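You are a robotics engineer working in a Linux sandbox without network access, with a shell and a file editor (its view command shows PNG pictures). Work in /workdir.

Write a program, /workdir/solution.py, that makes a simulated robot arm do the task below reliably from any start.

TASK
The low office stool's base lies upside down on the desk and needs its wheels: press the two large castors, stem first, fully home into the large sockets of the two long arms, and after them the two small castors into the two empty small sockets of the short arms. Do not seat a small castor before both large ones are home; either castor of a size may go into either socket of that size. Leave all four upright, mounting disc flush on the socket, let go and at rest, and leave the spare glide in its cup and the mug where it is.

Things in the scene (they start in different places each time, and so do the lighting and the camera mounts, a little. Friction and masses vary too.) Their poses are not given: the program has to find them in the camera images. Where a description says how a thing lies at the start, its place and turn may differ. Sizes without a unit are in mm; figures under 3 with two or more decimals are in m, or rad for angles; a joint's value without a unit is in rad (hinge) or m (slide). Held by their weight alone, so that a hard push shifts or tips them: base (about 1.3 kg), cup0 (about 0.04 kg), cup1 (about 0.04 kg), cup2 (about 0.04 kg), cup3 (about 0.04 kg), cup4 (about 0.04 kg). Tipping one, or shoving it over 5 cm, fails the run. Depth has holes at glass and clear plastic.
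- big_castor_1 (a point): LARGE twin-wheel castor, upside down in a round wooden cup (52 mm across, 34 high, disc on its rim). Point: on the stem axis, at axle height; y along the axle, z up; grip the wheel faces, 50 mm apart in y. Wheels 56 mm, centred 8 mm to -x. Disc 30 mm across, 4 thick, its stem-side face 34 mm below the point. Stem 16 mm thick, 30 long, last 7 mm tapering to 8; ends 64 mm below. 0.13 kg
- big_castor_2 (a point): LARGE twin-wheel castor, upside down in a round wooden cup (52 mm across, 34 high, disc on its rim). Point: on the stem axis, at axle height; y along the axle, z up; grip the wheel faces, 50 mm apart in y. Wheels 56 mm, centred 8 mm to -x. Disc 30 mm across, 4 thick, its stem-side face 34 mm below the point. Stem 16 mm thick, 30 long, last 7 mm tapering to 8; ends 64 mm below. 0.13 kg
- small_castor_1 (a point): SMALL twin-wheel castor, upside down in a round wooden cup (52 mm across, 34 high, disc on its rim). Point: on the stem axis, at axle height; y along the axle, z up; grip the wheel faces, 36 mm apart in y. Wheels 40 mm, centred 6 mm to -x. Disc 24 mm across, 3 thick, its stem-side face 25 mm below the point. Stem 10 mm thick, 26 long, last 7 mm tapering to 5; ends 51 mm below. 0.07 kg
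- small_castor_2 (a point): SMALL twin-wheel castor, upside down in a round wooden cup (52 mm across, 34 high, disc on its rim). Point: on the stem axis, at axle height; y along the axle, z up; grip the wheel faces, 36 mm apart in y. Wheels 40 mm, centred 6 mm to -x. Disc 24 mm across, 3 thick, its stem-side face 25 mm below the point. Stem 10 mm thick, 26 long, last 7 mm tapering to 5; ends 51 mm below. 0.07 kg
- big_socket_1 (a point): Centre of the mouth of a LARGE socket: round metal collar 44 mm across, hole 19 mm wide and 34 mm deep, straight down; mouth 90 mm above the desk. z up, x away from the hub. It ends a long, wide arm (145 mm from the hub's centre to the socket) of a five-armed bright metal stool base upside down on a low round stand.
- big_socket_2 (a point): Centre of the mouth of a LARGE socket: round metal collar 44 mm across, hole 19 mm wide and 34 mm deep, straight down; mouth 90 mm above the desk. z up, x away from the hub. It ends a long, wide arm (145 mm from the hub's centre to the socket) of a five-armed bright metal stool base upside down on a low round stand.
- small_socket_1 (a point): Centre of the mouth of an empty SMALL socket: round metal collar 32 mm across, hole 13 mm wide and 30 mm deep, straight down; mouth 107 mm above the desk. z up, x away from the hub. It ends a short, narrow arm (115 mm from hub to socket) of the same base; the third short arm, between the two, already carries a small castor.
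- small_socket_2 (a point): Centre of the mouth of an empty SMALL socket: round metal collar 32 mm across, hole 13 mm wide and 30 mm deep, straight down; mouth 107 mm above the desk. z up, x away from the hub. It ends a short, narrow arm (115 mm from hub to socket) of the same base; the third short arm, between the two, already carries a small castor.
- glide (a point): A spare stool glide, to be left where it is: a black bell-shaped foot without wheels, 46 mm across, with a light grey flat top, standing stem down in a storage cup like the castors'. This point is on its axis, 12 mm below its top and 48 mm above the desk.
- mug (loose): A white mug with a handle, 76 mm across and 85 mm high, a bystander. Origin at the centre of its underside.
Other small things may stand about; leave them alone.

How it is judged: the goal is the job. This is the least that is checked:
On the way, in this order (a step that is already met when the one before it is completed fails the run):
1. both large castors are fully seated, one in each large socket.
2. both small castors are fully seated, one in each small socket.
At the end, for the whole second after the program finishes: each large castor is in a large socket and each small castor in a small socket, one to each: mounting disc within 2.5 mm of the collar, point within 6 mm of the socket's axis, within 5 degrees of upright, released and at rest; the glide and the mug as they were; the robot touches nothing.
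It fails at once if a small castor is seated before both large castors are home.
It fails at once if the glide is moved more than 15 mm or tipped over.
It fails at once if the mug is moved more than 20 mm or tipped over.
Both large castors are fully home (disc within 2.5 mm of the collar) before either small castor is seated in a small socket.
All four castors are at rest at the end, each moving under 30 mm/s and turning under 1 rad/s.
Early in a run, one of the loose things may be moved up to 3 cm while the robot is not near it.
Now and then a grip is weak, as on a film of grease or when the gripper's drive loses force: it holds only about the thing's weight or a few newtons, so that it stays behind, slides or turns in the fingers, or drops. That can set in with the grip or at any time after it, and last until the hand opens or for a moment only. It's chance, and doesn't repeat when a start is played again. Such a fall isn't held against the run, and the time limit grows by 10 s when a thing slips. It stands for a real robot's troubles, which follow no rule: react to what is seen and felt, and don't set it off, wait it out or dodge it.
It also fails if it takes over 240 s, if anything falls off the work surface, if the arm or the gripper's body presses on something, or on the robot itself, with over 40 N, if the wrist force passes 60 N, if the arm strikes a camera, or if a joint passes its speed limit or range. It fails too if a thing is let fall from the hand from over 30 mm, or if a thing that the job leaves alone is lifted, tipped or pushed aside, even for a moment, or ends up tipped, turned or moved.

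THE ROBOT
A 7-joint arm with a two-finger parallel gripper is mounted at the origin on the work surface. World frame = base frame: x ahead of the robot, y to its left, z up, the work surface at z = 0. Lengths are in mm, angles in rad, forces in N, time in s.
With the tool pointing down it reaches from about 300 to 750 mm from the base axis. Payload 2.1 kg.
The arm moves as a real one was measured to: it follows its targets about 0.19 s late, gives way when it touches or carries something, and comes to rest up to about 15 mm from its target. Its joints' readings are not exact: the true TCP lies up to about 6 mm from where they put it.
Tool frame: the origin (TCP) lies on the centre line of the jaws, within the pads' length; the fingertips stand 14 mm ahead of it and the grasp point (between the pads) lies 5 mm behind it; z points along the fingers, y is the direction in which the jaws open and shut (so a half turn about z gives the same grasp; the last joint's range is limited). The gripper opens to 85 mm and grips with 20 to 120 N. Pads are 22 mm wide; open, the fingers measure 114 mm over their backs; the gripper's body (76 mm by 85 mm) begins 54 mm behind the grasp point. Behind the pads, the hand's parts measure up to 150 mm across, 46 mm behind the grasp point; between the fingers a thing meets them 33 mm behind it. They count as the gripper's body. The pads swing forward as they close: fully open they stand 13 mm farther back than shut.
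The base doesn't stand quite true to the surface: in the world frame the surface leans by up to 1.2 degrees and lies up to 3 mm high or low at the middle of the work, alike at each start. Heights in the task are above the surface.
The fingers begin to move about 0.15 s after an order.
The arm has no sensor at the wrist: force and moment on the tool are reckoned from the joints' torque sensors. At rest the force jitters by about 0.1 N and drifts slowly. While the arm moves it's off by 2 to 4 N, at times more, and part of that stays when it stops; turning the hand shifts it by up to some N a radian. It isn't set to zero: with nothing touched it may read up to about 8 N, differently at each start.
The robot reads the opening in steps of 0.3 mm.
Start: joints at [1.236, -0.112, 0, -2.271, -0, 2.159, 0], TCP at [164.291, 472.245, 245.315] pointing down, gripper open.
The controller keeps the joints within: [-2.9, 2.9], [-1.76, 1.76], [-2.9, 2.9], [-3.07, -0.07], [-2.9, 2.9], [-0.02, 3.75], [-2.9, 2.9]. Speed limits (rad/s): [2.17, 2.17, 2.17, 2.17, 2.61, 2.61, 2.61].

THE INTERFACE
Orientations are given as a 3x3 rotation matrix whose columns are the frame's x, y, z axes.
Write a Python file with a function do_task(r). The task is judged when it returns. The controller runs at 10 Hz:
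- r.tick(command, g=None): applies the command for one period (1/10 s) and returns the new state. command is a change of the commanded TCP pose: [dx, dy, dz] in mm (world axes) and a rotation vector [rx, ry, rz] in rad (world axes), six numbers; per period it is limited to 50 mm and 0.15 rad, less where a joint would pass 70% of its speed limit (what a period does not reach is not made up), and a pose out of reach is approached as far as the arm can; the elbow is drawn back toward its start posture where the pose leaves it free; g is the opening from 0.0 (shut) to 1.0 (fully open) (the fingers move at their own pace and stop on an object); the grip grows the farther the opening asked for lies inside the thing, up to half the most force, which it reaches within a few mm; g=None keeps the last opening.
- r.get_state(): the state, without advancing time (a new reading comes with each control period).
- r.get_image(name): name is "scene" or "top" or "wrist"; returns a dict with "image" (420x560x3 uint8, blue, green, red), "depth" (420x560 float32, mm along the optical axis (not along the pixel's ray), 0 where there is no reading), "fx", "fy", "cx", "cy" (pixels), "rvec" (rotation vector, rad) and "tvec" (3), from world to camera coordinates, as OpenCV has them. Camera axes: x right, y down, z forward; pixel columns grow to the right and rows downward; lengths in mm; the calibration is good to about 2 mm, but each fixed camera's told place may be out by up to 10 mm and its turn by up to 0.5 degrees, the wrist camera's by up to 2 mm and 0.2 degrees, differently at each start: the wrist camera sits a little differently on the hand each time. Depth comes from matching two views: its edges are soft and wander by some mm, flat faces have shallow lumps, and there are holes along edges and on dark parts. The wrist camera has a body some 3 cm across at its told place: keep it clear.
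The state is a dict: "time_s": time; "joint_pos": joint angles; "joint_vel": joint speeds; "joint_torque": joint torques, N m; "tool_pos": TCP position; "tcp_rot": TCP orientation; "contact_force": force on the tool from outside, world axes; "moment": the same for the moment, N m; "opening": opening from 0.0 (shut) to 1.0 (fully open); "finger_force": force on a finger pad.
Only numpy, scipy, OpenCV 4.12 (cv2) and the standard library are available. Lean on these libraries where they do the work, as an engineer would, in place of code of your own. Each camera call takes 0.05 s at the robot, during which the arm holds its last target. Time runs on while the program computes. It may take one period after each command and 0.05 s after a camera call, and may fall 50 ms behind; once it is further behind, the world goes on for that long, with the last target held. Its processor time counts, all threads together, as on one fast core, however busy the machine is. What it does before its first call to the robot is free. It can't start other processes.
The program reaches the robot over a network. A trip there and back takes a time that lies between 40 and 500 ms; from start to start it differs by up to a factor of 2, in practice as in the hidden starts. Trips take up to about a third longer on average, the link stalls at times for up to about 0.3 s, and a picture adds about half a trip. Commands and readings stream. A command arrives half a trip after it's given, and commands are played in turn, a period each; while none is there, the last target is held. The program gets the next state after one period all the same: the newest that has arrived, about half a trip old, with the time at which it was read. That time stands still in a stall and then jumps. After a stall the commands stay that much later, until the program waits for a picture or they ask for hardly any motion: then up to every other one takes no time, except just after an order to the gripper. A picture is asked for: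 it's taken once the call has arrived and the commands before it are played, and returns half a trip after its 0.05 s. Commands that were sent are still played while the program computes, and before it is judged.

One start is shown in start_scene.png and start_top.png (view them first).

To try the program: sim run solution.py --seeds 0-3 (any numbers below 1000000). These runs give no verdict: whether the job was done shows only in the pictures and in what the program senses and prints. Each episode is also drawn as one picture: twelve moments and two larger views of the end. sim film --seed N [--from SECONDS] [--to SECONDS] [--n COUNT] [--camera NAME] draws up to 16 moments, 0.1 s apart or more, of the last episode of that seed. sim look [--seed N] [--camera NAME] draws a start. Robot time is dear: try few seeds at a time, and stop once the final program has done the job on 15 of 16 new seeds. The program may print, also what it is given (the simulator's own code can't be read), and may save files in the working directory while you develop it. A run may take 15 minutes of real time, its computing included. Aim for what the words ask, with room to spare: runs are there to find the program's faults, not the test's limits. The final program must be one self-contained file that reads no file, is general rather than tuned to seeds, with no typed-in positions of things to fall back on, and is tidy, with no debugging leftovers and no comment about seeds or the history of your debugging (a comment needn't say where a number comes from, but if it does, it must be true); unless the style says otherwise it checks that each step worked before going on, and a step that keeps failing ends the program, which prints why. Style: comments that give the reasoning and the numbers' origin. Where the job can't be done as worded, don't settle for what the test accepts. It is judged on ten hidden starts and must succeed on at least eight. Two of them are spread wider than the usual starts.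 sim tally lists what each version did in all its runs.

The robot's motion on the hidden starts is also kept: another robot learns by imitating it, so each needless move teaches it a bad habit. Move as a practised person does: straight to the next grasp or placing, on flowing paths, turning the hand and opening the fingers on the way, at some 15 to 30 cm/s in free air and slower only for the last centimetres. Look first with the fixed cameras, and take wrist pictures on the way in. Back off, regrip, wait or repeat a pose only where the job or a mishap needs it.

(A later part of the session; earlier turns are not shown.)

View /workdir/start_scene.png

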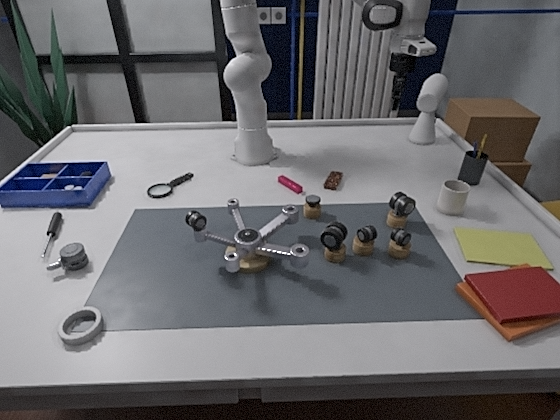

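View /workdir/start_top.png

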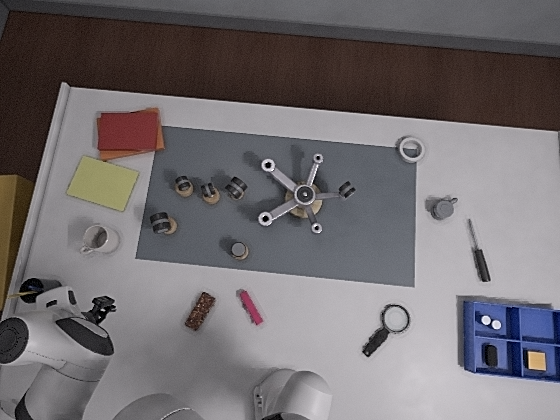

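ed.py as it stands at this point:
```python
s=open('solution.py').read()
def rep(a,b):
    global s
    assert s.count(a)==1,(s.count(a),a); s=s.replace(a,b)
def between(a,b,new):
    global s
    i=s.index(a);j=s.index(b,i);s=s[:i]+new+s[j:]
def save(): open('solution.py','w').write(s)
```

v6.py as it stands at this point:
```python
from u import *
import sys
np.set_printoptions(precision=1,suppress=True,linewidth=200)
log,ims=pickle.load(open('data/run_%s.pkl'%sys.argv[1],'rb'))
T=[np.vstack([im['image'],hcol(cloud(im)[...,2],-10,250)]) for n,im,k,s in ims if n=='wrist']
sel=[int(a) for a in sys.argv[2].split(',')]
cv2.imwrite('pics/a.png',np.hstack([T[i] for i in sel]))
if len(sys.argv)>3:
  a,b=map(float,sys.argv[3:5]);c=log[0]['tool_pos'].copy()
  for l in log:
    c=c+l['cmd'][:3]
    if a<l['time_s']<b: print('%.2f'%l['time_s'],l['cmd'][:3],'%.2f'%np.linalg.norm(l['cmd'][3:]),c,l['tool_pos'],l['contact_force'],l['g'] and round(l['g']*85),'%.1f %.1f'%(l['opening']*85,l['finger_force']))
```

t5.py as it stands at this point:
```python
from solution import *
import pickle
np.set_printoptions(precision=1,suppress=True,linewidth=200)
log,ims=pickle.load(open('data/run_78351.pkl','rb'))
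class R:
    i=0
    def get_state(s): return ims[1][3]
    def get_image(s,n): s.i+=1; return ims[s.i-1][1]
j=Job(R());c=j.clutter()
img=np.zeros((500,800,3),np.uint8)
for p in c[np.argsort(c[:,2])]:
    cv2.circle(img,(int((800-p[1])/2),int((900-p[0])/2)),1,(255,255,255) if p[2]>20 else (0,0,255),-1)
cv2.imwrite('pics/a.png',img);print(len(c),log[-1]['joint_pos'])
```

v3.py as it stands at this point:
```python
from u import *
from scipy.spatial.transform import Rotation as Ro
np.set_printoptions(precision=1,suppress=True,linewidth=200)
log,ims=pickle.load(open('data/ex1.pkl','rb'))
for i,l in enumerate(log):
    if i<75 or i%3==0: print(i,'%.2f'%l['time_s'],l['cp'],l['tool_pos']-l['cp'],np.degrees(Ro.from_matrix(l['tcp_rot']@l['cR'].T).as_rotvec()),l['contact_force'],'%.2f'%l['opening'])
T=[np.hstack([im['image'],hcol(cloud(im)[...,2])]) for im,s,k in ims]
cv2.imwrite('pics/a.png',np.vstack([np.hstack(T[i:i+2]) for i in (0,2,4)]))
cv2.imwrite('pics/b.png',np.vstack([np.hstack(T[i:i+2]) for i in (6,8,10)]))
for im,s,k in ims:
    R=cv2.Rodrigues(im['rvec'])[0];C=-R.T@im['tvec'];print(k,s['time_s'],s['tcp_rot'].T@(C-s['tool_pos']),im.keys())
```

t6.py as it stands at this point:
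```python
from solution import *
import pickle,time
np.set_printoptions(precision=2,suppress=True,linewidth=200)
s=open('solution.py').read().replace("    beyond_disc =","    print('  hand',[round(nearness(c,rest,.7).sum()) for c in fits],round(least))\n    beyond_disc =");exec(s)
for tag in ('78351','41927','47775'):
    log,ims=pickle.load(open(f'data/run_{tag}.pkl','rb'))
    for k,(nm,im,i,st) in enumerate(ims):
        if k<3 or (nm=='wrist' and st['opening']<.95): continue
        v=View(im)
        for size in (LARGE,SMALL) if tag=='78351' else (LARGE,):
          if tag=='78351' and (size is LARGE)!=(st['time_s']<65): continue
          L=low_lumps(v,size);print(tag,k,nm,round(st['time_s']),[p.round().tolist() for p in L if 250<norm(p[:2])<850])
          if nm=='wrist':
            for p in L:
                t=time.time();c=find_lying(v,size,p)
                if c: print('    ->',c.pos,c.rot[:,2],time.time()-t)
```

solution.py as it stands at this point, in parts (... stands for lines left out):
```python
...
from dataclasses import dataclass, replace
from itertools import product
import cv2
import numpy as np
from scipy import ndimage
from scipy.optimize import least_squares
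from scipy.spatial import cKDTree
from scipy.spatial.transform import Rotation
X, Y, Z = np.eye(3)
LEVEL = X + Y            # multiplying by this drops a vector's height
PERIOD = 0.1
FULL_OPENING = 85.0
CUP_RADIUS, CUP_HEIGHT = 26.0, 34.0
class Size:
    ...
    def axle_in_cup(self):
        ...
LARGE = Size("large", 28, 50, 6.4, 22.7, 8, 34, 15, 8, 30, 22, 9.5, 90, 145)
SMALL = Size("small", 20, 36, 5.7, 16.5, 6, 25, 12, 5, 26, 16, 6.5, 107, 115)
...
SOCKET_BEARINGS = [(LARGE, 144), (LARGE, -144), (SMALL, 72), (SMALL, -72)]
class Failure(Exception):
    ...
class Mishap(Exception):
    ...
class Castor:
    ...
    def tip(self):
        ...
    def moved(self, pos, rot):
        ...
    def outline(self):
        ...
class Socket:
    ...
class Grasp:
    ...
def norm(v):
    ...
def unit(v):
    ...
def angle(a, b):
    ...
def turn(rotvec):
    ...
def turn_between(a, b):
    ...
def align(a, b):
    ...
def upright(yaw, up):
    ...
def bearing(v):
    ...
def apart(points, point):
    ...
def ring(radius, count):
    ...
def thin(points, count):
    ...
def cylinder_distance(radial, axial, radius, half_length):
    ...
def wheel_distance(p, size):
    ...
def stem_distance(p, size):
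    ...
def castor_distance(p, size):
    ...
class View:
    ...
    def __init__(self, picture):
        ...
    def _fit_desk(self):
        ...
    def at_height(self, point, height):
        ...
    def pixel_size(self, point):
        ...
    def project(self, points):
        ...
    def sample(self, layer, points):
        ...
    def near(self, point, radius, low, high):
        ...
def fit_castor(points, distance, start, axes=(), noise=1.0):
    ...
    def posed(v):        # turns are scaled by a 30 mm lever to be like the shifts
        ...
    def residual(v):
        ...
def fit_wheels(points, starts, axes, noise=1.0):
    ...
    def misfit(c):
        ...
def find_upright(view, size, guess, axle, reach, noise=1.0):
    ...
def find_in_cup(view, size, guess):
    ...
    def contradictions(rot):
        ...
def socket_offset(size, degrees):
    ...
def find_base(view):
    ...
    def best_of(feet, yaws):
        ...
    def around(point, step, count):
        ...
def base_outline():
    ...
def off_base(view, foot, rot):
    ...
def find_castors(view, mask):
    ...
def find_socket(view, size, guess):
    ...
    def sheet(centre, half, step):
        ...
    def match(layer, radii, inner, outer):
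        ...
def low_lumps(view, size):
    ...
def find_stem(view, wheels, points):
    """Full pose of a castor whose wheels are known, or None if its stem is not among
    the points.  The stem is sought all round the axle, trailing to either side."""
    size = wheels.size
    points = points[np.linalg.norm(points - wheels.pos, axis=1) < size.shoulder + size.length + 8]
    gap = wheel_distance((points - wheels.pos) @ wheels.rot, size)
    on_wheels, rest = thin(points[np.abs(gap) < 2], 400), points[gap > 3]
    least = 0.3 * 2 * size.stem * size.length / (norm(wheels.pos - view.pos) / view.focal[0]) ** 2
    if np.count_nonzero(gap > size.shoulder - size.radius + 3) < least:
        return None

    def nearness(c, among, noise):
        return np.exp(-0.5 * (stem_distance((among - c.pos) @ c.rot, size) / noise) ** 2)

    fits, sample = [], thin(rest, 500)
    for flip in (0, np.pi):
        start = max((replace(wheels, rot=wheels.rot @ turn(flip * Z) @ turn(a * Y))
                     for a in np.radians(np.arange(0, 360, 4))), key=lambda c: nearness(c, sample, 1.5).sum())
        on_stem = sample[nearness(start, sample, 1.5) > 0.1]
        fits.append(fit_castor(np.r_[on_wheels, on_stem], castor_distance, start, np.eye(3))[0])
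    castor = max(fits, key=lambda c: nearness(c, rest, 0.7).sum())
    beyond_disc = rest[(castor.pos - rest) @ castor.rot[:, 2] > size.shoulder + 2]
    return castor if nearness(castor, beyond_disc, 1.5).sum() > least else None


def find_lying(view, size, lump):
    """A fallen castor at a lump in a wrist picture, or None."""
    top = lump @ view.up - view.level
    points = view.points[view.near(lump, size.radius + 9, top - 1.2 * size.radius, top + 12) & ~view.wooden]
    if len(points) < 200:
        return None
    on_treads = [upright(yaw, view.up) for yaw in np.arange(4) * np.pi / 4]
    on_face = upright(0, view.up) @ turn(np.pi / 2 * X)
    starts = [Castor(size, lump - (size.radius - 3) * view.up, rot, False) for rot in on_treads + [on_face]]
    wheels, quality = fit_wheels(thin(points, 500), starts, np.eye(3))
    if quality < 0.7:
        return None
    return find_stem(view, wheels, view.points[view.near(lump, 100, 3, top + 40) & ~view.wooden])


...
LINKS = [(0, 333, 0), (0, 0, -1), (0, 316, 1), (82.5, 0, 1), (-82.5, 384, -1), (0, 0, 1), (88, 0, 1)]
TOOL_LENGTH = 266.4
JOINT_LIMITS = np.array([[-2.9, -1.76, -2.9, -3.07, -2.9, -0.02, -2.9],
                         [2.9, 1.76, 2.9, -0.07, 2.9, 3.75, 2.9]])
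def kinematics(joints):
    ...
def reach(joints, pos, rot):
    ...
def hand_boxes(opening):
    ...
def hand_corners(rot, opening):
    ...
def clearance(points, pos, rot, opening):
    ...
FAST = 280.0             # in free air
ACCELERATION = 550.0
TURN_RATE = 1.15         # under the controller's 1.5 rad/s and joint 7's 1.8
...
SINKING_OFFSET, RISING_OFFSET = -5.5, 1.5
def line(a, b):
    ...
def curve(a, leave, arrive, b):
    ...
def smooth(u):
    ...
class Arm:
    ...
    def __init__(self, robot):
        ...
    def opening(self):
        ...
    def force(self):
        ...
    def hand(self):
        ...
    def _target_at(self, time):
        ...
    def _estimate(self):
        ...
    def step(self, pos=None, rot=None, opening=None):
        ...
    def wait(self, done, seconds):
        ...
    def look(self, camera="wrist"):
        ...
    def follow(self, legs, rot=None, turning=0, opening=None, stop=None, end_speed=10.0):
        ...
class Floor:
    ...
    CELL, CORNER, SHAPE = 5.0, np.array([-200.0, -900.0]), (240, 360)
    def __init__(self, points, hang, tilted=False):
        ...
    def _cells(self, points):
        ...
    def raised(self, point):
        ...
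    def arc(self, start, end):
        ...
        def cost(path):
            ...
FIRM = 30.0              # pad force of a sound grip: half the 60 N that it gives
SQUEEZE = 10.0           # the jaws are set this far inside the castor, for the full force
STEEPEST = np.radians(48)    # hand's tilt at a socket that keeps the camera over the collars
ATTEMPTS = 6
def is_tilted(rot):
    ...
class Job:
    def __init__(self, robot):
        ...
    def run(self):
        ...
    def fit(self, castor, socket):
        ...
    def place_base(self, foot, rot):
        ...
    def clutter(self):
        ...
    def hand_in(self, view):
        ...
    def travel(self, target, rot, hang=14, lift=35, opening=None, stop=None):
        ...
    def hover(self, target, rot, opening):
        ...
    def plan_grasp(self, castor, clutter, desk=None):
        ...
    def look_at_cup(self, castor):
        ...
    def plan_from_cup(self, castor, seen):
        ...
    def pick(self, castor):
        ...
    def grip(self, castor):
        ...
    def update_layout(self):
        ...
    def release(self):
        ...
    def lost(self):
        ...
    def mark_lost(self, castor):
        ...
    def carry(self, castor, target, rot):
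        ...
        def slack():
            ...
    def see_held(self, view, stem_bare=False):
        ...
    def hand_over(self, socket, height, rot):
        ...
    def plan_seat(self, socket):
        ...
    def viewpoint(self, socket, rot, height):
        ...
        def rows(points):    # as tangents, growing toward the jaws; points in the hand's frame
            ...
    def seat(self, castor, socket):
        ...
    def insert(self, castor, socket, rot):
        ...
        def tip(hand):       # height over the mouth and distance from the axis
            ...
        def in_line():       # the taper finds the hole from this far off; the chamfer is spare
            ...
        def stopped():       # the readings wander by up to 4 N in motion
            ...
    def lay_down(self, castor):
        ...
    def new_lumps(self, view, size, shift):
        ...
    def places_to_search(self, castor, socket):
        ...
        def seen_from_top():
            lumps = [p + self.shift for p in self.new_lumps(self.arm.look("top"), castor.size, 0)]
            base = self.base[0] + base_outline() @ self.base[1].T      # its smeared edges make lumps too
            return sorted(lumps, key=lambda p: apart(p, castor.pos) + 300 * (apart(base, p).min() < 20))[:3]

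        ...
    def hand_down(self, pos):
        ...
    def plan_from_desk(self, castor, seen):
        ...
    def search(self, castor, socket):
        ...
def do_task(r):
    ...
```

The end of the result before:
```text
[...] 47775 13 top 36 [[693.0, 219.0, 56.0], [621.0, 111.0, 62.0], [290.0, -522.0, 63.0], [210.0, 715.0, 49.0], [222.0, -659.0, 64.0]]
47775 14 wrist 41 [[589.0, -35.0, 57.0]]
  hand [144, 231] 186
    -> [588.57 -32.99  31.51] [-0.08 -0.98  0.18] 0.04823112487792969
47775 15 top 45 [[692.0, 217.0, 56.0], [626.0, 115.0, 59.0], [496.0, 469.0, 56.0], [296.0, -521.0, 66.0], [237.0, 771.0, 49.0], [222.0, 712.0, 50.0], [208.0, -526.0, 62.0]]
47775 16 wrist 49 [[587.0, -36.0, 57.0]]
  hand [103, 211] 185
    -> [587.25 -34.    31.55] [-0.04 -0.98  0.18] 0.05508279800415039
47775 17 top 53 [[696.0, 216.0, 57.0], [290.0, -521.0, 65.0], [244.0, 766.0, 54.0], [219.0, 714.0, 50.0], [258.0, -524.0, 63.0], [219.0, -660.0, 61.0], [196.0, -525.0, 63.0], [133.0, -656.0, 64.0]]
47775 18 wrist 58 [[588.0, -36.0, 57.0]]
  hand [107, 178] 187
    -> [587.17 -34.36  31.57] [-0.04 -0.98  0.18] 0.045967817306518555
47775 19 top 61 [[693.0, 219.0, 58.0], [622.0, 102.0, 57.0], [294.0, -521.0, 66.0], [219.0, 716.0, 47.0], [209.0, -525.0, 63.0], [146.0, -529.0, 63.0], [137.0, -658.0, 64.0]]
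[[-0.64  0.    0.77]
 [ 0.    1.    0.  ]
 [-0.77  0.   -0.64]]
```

```bash
cd /workdir; python3 - <<'E'
from ed import *
rep('''            base = self.base[0] + base_outline() @ self.base[1].T      # its smeared edges make lumps too
            return sorted(lumps, key=lambda p: apart(p, castor.pos) + 300 * (apart(base, p).min() < 20))[:3]
''','''            tall = self.clutter()
            tall = tall[tall[:, 2] > 45]             # their smeared edges make lumps too
            return sorted(lumps, key=lambda p: apart(p, castor.pos) + 400 * (apart(tall, p).min() < 18))[:3]
''')
save()
E
cat > t7.py <<'E'
from solution import *
import pickle
s=open('solution.py').read().replace("    beyond_disc =","    F.append((fits,rest,on_wheels))\n    beyond_disc =");F=[];exec(s)
log,ims=pickle.load(open(f'data/run_78351.pkl','rb'));T=[]
for k,size in ((14,LARGE),(29,SMALL),(30,SMALL),(31,SMALL)):
    v=View(ims[k][1]);p=low_lumps(v,size)[0];find_lying(v,size,p);fits,rest,ow=F[-1]
    img=np.zeros((480,480,3),np.uint8);px=lambda q:(int(240-(q[1]-p[1])*3.5),int(240-(q[0]-p[0])*3.5))
    for q in np.r_[rest,ow]: cv2.circle(img,px(q),1,(200,200,200),-1)
    for c,col in zip(fits,((0,0,255),(0,255,0))):
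        for q in c.outline(): cv2.circle(img,px(q),2,col,-1)
    u,w=v.project(p).astype(int)
    T.append(np.vstack([img,cv2.resize(cv2.getRectSubPix(ims[k][1]['image'],(150,150),(int(u),int(w))),(480,480),interpolation=cv2.INTER_CUBIC)]))
cv2.imwrite('pics/a.png',np.hstack(T))
E
python3 t7.py
```

View /workdir/pics/a.png

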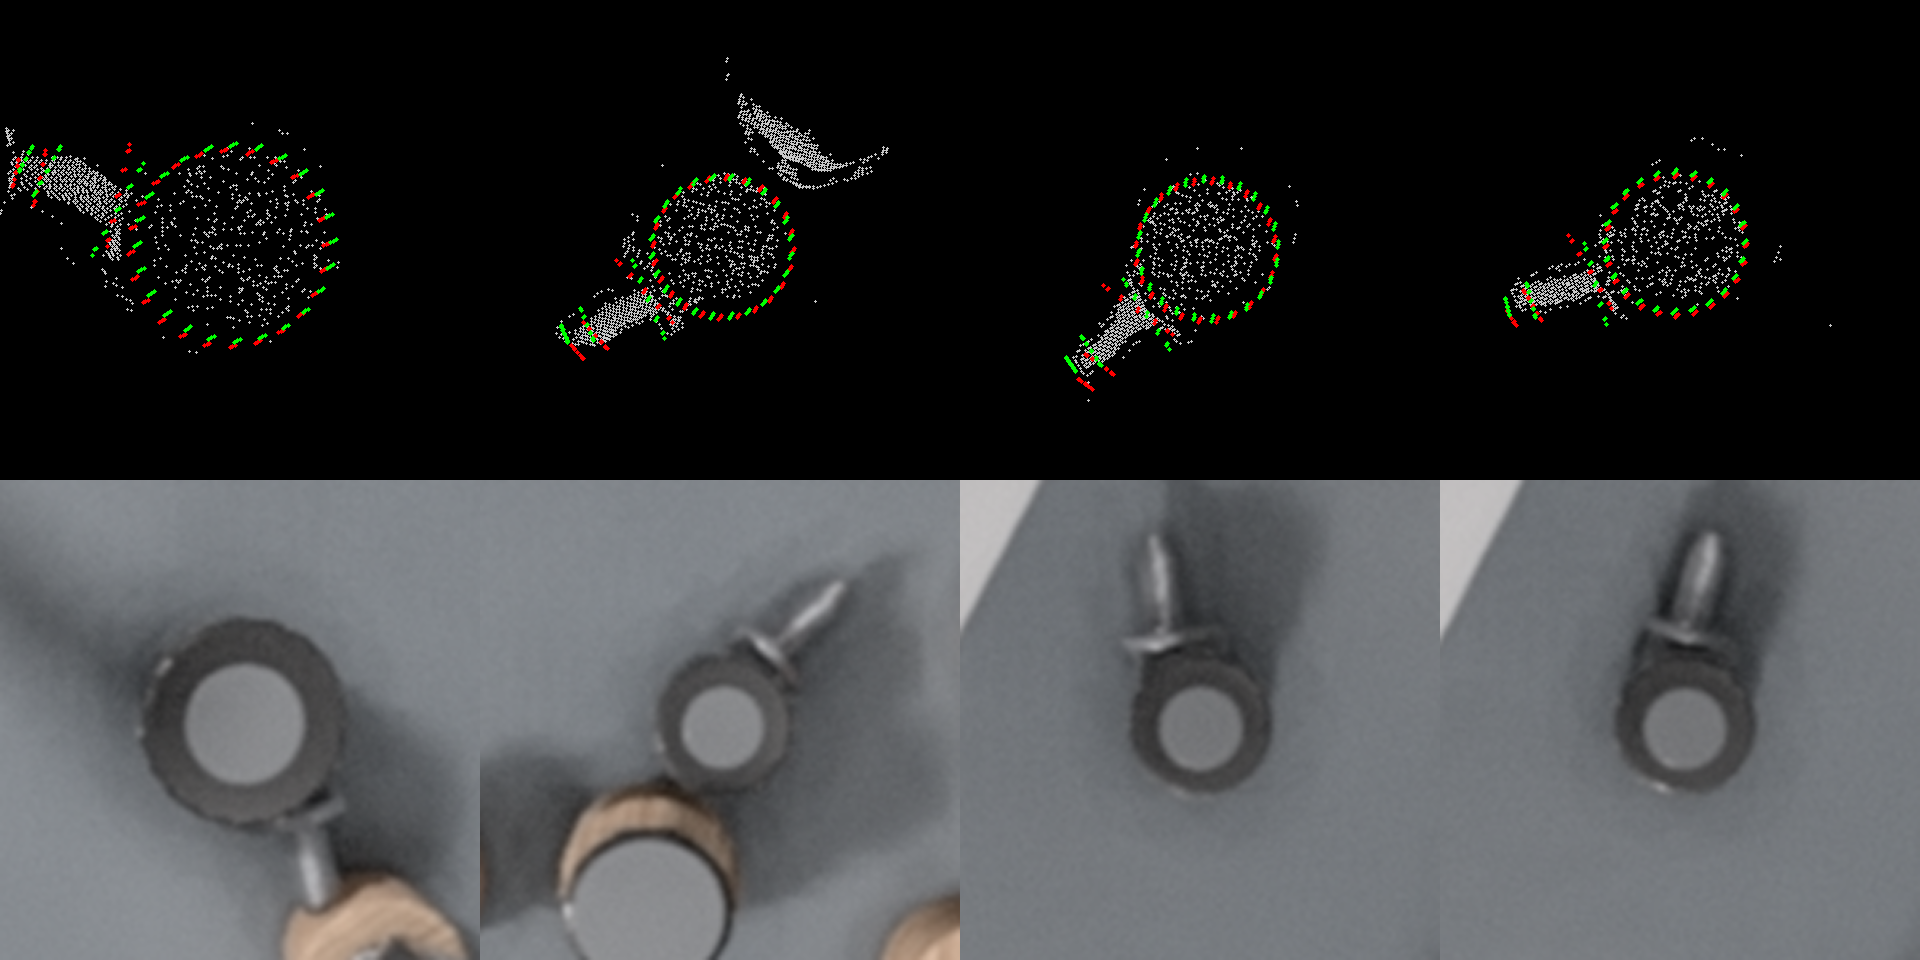

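```bash
cd /workdir; cat > turn.py <<'E'

_seat=Job.seat; _done=set(); _g=np.random.default_rng()
def _seat2(s,castor,socket):
    if id(castor) not in _done:
        _done.add(id(castor)); a=_g.choice([-1,1])*_g.uniform(8,22); _p(s,'TURN',round(a))
        s.held=replace(s.held,rot=turn(np.radians(a)*Y)@s.held.rot,pos=s.held.pos+[0,0,-6*(len(_done)%2)])
    return _seat(s,castor,socket)
Job.seat=_seat2
E
cat solution.py rec.py drop.py > devd.py; cat solution.py rec.py turn.py > devt.py; sim run devd.py --seeds 4,6,7 | grep -v "lump.*None"; sim run devt.py --seeds 8
```

```text
seed 4: ran (27.16 s, 1.18 s of it while the program computed)
  peaks (forces smoothed over 0.04 s; joint_speed as a share of its limit): {'wrist_N': 3.91, 'joint_speed': 0.3}
  printed:
       3.9 base moved [7.9 2.  9.7]
       5.5 base moved [ 17.3 -10.9   0.1]
       6.0 grip [ 0.2 -0.   3.1] 50 66 tilt 1 slant 1
       7.0 DROP at [491.7  81.5 209.6]
      8.1 s: the castor slipped out of the fingers
    Stopped: a large castor has fallen and cannot be found
    tag 41927
seed 6: ran (21.61 s, 2.58 s of it while the program computed)
  peaks (forces smoothed over 0.04 s; joint_speed as a share of its limit): {'wrist_N': 5.6, 'joint_speed': 0.61}
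  printed:
       3.8 base moved [6.6 0.8 3.1]
       5.5 base moved [23.5 -1.7 -0.3]
       6.0 grip [0.5 0.  3.6] 50 66 tilt 1 slant 1
       7.6 DROP at [ 544.1 -129.1  236.4]
      8.5 s: the castor slipped out of the fingers
          lump [612.3  28.6  56.9] (array([611.7,  30.8,  31. ]), 'stem', array([ 7. ,  7. , -1.6]), 'axle', array([ 7.1, -7. ,  0.2]))
       16.1 base moved [ 4.  -1.1  0.1]
     17.4 s: the grip is weak
       18.2 grip [-2.2  0.   4.6] 50 66 tilt 1 slant 81
    Stopped: there is no free place to lay a castor down
    tag 47775
seed 7: ran (22.87 s, 2.83 s of it while the program computed)
  peaks (forces smoothed over 0.04 s; joint_speed as a share of its limit): {'wrist_N': 8.17, 'joint_speed': 0.59}
  printed:
       4.4 base moved [ 7.3 -2.7  6.7]
       6.2 base moved [-13.1  -6.8  -0.3]
       6.7 grip [-2.4 -0.   3.2] 50 66 tilt 1 slant 1
       7.7 DROP at [595.6  91.7 196.6]
      8.9 s: the castor slipped out of the fingers
          lump [554.9  52.3  57.2] (array([553.7,  54.2,  31.2]), 'stem', array([ 8.7,  0.7, -4.9]), 'axle', array([-0.9, 10. , -0.1]))
       19.5 grip [1.4 0.  3.7] 50 66 tilt 50 slant 111
    Stopped: there is no free place to lay a castor down
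    tag 32935
seed 4 drawn, picture: /workdir/pics/film_61_4.png
seed 6 drawn, picture: /workdir/pics/film_61_6.png
seed 7 drawn, picture: /workdir/pics/film_61_7.png
3 run
seed 8: ran (19.09 s, 3.5 s of it while the program computed)
  peaks (forces smoothed over 0.04 s; joint_speed as a share of its limit): {'wrist_N': 8.64, 'joint_speed': 0.63}
  printed:
       4.5 base moved [ 9.8  5.6 -0.3]
       6.4 base moved [16.1  2.3  0.1]
       6.9 grip [ 0.1 -0.   3.5] 50 66 tilt 1 slant 1
       6.9 TURN 14
       9.3 held [-0.3 -0.2  4. ] tip [23.8 -0.2 63.8] moved 6.5
       10.8 held [-0.2 -0.2  3.9] tip [23.9 -0.2 63.8] moved 0.1
       10.8 base moved [-1.  -3.6 -3. ]
       14.4 held [-0.3 -0.   3.9] tip [23.7 -0.  63.8] moved 0.2
       14.4 insert False at30 [-3.9  0.7] at15 [-7.   2.1] at0 [31.6 26.8] end [-9.1  2.2  0.2] waits 1 lag 0.71 off [-23.7  10.1 -11.4]
     14.4 s: the stem did not go in
    Stopped: there is no free place to lay a castor down
    tag 105244
seed 8 drawn, picture: /workdir/pics/film_62_8.png
1 run
```

```bash
cd /workdir; python3 v6.py 105244 4,5 8.5 15; python3 - <<'E'
import pickle,cv2,numpy as np
log,ims=pickle.load(open('data/run_41927.pkl','rb'))
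T=[i[1]['image'] for i in ims[4:]];T+=[T[0]*0]*9
cv2.imwrite('pics/b.png',np.vstack([np.hstack(T[i:i+3]) for i in (0,3,6)]))
E
```

View /workdir/pics/b.png

View /workdir/pics/a.png

```text
Traceback (most recent call last):
  File "/workdir/v6.py", line 7, in <module>
    cv2.imwrite('pics/a.png',np.hstack([T[i] for i in sel]))
                                        ~^^^
IndexError: list index out of range
```

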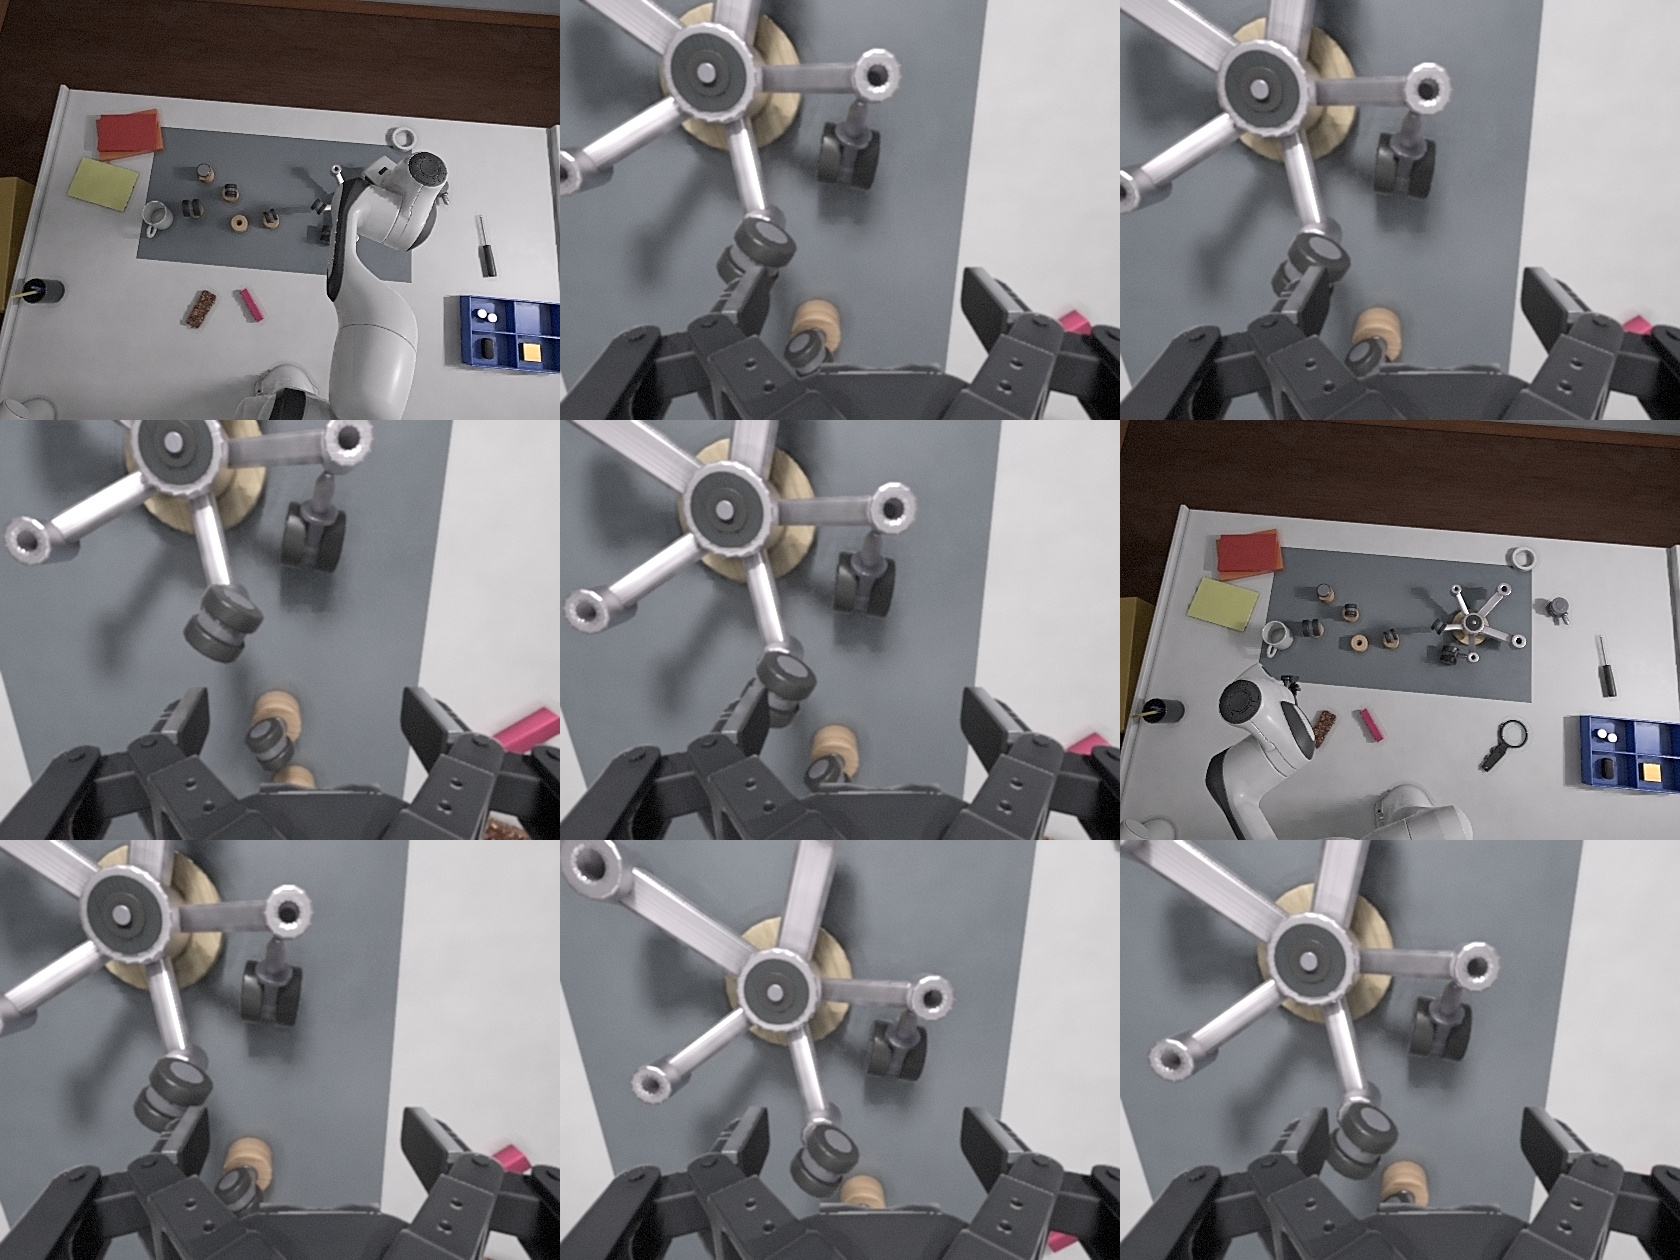

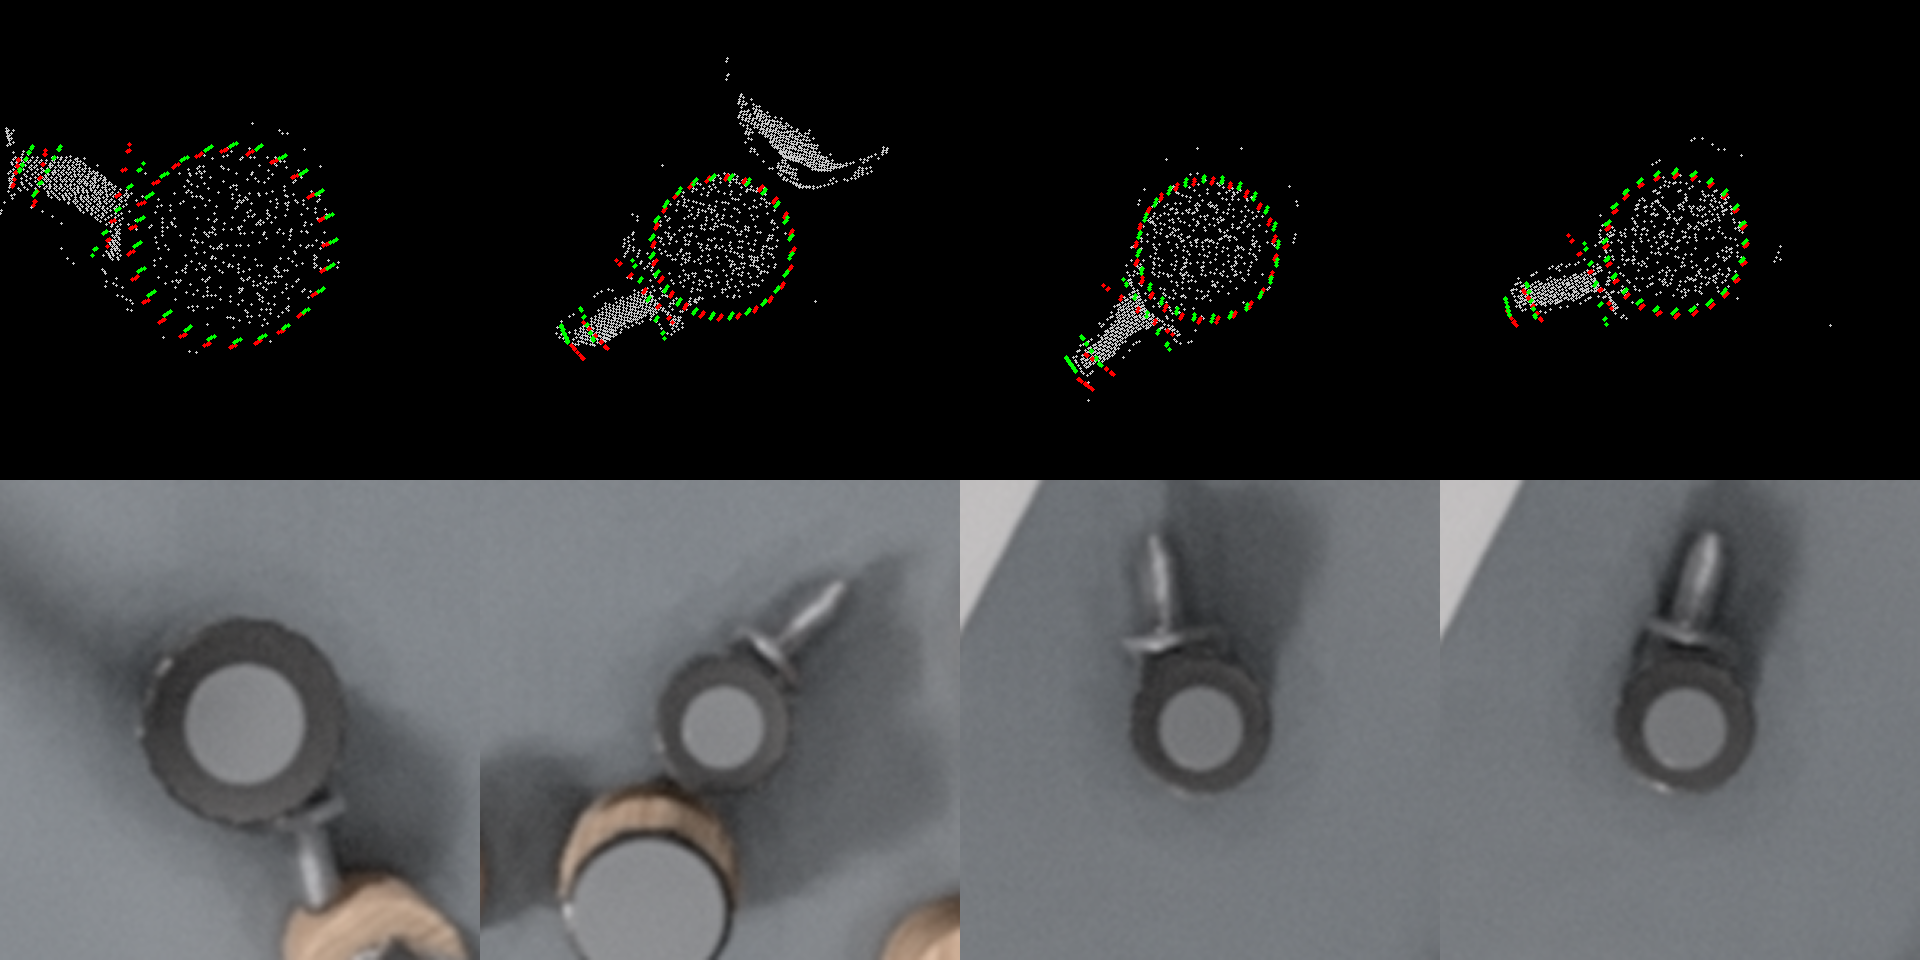

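```bash
cd /workdir; python3 v6.py 105244 2,3 8.5 15; cat > t8.py <<'E'
from solution import *
import pickle
np.set_printoptions(precision=2,suppress=True,linewidth=200)
s=open('solution.py').read().replace("    beyond_disc =","    print('  hand',[round(nearness(c,rest,.7).sum()) for c in fits],round(least))\n    beyond_disc =").replace("    if quality < 0.7:","    print('  q',quality,len(points),wheels.pos)\n    if quality < 0.7:");exec(s)
log,ims=pickle.load(open('data/run_41927.pkl','rb'))
for k in (5,7,11):
    v=View(ims[k][1])
    for p in low_lumps(v,LARGE): print(k,p);c=find_lying(v,LARGE,p);print(c and c.rot[:,2])
q0=np.array([1.236,-0.112,0,-2.271,0,2.159,0])
for r in (400,460,520,580,640):
  for side in (1,-1):
    sp=np.array([r,0,28.]);j=reach(q0,sp+170*Z,np.diag([1.,-1,-1]));o=[]
    for dy in (-.6,-.3,0,.3,.6):
        k=reach(j,sp,upright(side*(np.pi/2+dy),Z)@turn(np.pi*Y)@turn(-np.radians(50)*Y));o.append(k)
    print(r,side,[k is not None for k in o],o[2])
E
python3 t8.py
```

```text
8.57 [ 6.  -2.2 -2.1] 0.00 [728.2  31.6 242.3] [584.7  88.1 227.9] [-2.6  1.5  0.9] None 49.0 62.1
9.43 [-1.9 -0.1  5.3] 0.00 [726.3  31.6 247.6] [706.4  36.  226. ] [-2.3  4.2  2.6] None 49.0 62.1
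9.52 [ 5.8 -0.9 15.2] 0.00 [732.1  30.7 262.8] [708.9  38.3 235.5] [-1.8  3.4  2.2] None 49.0 62.1
9.62 [ 0.1 -1.5 14. ] 0.00 [732.2  29.2 276.8] [709.7  39.2 240.1] [-0.4  3.3  2.1] None 49.0 62.1
9.75 [ 0.2 -1.3 14.5] 0.00 [732.3  27.9 291.3] [710.2  39.5 239.5] [-0.4  2.5  1.8] None 49.0 62.1
9.85 [ 0.7 -0.6 16.3] 0.00 [733.   27.4 307.6] [710.3  39.6 237.5] [-1.2  2.8  2.8] None 49.0 62.2
9.94 [ 0.7 -0.2 11.2] 0.00 [733.7  27.1 318.9] [710.4  39.6 236. ] [-0.6  3.1  2.2] None 49.0 62.2
9.95 [ 0.7 -0.   4. ] 0.00 [734.4  27.1 322.9] [710.4  39.6 235.9] [-0.8  3.3  2.2] None 49.0 62.2
10.91 [-2.2 -2.  -3.5] 0.00 [732.2  25.1 319.4] [704.4  37.5 303.8] [-0.1  2.   1.6] None 49.0 62.1
11.01 [ 3.4 -4.1 -3.8] 0.00 [735.6  21.  315.6] [704.3  37.6 303.8] [-0.4  2.4  2.1] None 49.0 62.1
11.02 [-0.7 -4.1 -6.1] 0.00 [734.9  16.9 309.5] [704.3  37.6 303.8] [-0.2  2.5  2.2] None 49.0 62.1
11.02 [-6.7 -3.8 -9.8] 0.00 [728.2  13.  299.6] [704.3  37.6 303.8] [-0.2  2.5  2.2] None 49.0 62.1
11.30 [ -6.2  -2.9 -10.2] 0.00 [722.   10.1 289.4] [704.3  37.6 303.8] [-0.3  2.6  1.7] None 49.0 62.1
11.39 [ -5.7  -3.2 -10.6] 0.00 [716.2   7.  278.8] [704.2  37.6 303.6] [-0.4  2.9  1.9] None 49.0 62.1
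11.49 [ -5.2  -2.7 -10.9] 0.00 [711.1   4.2 267.9] [703.8  36.6 301.1] [-0.8  1.9  1.2] None 49.0 62.1
11.61 [ -4.6  -2.1 -11.2] 0.00 [706.5   2.1 256.7] [702.8  35.2 298.1] [-0.1  1.9  1.5] None 49.0 62.2
11.65 [ -3.8  -1.7 -11.6] 0.00 [702.7   0.4 245.1] [702.6  34.5 297.3] [-1.1  2.4  2.4] None 49.0 62.1
11.75 [ -2.7  -1.3 -11.9] 0.00 [700.1  -0.9 233.2] [705.5  31.5 293.3] [-1.8  3.1  3.1] None 49.0 62.1
11.91 [ -1.   -0.5 -10.2] 0.00 [699.   -1.4 223. ] [710.5  23.7 280.1] [-0.6  2.2  2.7] None 49.0 62.1
11.98 [ 0.  -0.1 -5.9] 0.00 [699.   -1.5 217.1] [709.7  19.4 273. ] [-0.9  2.3  3.2] None 49.0 62.1
12.12 [ 0.1 -0.1 -5.6] 0.00 [699.1  -1.5 211.4] [703.6  13.7 260.4] [-1.   2.7  2.6] None 49.0 62.1
12.22 [ 0.1  0.  -5.6] 0.00 [699.2  -1.5 205.8] [697.2  11.2 250.4] [0.  4.2 2.8] None 49.0 62.1
12.25 [ 0.1  0.  -5.6] 0.00 [699.3  -1.5 200.2] [695.   10.6 247. ] [-0.2  2.1  3.6] None 49.0 62.1
12.35 [ 0.1  0.  -5.6] 0.00 [699.3  -1.5 194.5] [688.5   9.4 235.9] [-0.9  2.3  4.2] None 49.0 62.1
12.50 [ 0.1 -0.  -5.6] 0.00 [699.4  -1.5 188.9] [680.2   8.1 218.1] [-0.8  1.7  1.9] None 49.0 62.1
12.53 [ 0.1 -0.  -5.6] 0.00 [699.5  -1.5 183.3] [678.8   7.9 214.2] [-0.5  3.3  1.7] None 49.0 62.1
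12.63 [ 0.1 -0.  -5.4] 0.00 [699.6  -1.5 177.9] [675.1   7.6 203.8] [-1.6  3.4  2.6] None 49.0 62.1
12.79 [0.  0.1 0. ] 0.00 [699.6  -1.5 177.9] [672.3   8.1 192.4] [-0.9  3.   1.6] None 49.0 62.1
12.89 [ 1.  -0.2 -3.6] 0.00 [700.5  -1.6 174.3] [671.5   8.5 187.4] [-1.1  3.4  1.7] None 49.0 62.1
13.02 [ 0.1 -0.1 -3.9] 0.00 [700.6  -1.7 170.4] [670.7   8.9 181.7] [-0.1  2.8  1.5] None 49.0 62.1
13.07 [ 0.1 -0.1 -3.9] 0.00 [700.6  -1.8 166.5] [670.3   9.  179.5] [-1.4  2.3  1.4] None 49.0 62.1
13.13 [ 0.1 -0.1 -3.9] 0.00 [700.7  -1.8 162.5] [669.8   9.2 176.5] [-1.   3.6  1.8] None 49.0 62.1
13.28 [ 0.1 -0.1 -3.9] 0.00 [700.8  -1.9 158.6] [668.5   9.5 170.2] [-0.4  2.   1.3] None 49.0 62.1
13.41 [ 0.1 -0.1 -3.9] 0.00 [700.8  -2.  154.7] [667.2   9.4 164.9] [-1.1  2.2  1.9] None 49.0 62.1
13.51 [ 0.1 -0.1 -3.9] 0.00 [700.9  -2.1 150.8] [666.7   9.3 162.8] [-0.9  1.9  2.8] None 49.0 62.1
13.61 [ 0.1 -0.1 -3.9] 0.00 [700.9  -2.1 146.9] [666.6   9.2 161.4] [-1.5  3.   7.1] None 49.0 62.4
5 [ 472.22 -117.27   64.75]
  q 0.61 3191 [ 475.15 -111.12   36.89]
None
7 [ 472.42 -116.38   64.72]
  q 0.598 3492 [ 474.7  -111.23   36.81]
None
11 [ 472.82 -117.97   63.67]
  q 0.48 2708 [ 471.71 -116.7    38.84]
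None
400 1 [True, True, True, True, True] [-0.23  0.38 -0.16 -2.42  1.01  2.06  0.34]
400 -1 [True, True, True, True, True] [ 0.39  0.38 -0.   -2.43 -0.97  2.11 -0.37]
460 1 [True, True, True, True, True] [-0.24  0.48 -0.11 -2.25  1.01  2.03  0.43]
460 -1 [True, True, True, True, True] [ 0.38  0.47 -0.03 -2.25 -0.95  2.08 -0.46]
520 1 [True, True, True, True, True] [-0.24  0.58 -0.08 -2.06  0.99  2.    0.52]
520 -1 [True, True, True, True, True] [ 0.37  0.58 -0.05 -2.06 -0.93  2.05 -0.55]
580 1 [True, True, True, True, True] [-0.24  0.7  -0.06 -1.84  0.96  1.96  0.62]
580 -1 [True, True, True, True, True] [ 0.36  0.69 -0.07 -1.85 -0.89  2.02 -0.66]
640 1 [True, True, True, True, True] [-0.25  0.83 -0.03 -1.59  0.93  1.92  0.73]
640 -1 [True, True, True, True, True] [ 0.34  0.83 -0.09 -1.6  -0.85  1.96 -0.76]
```

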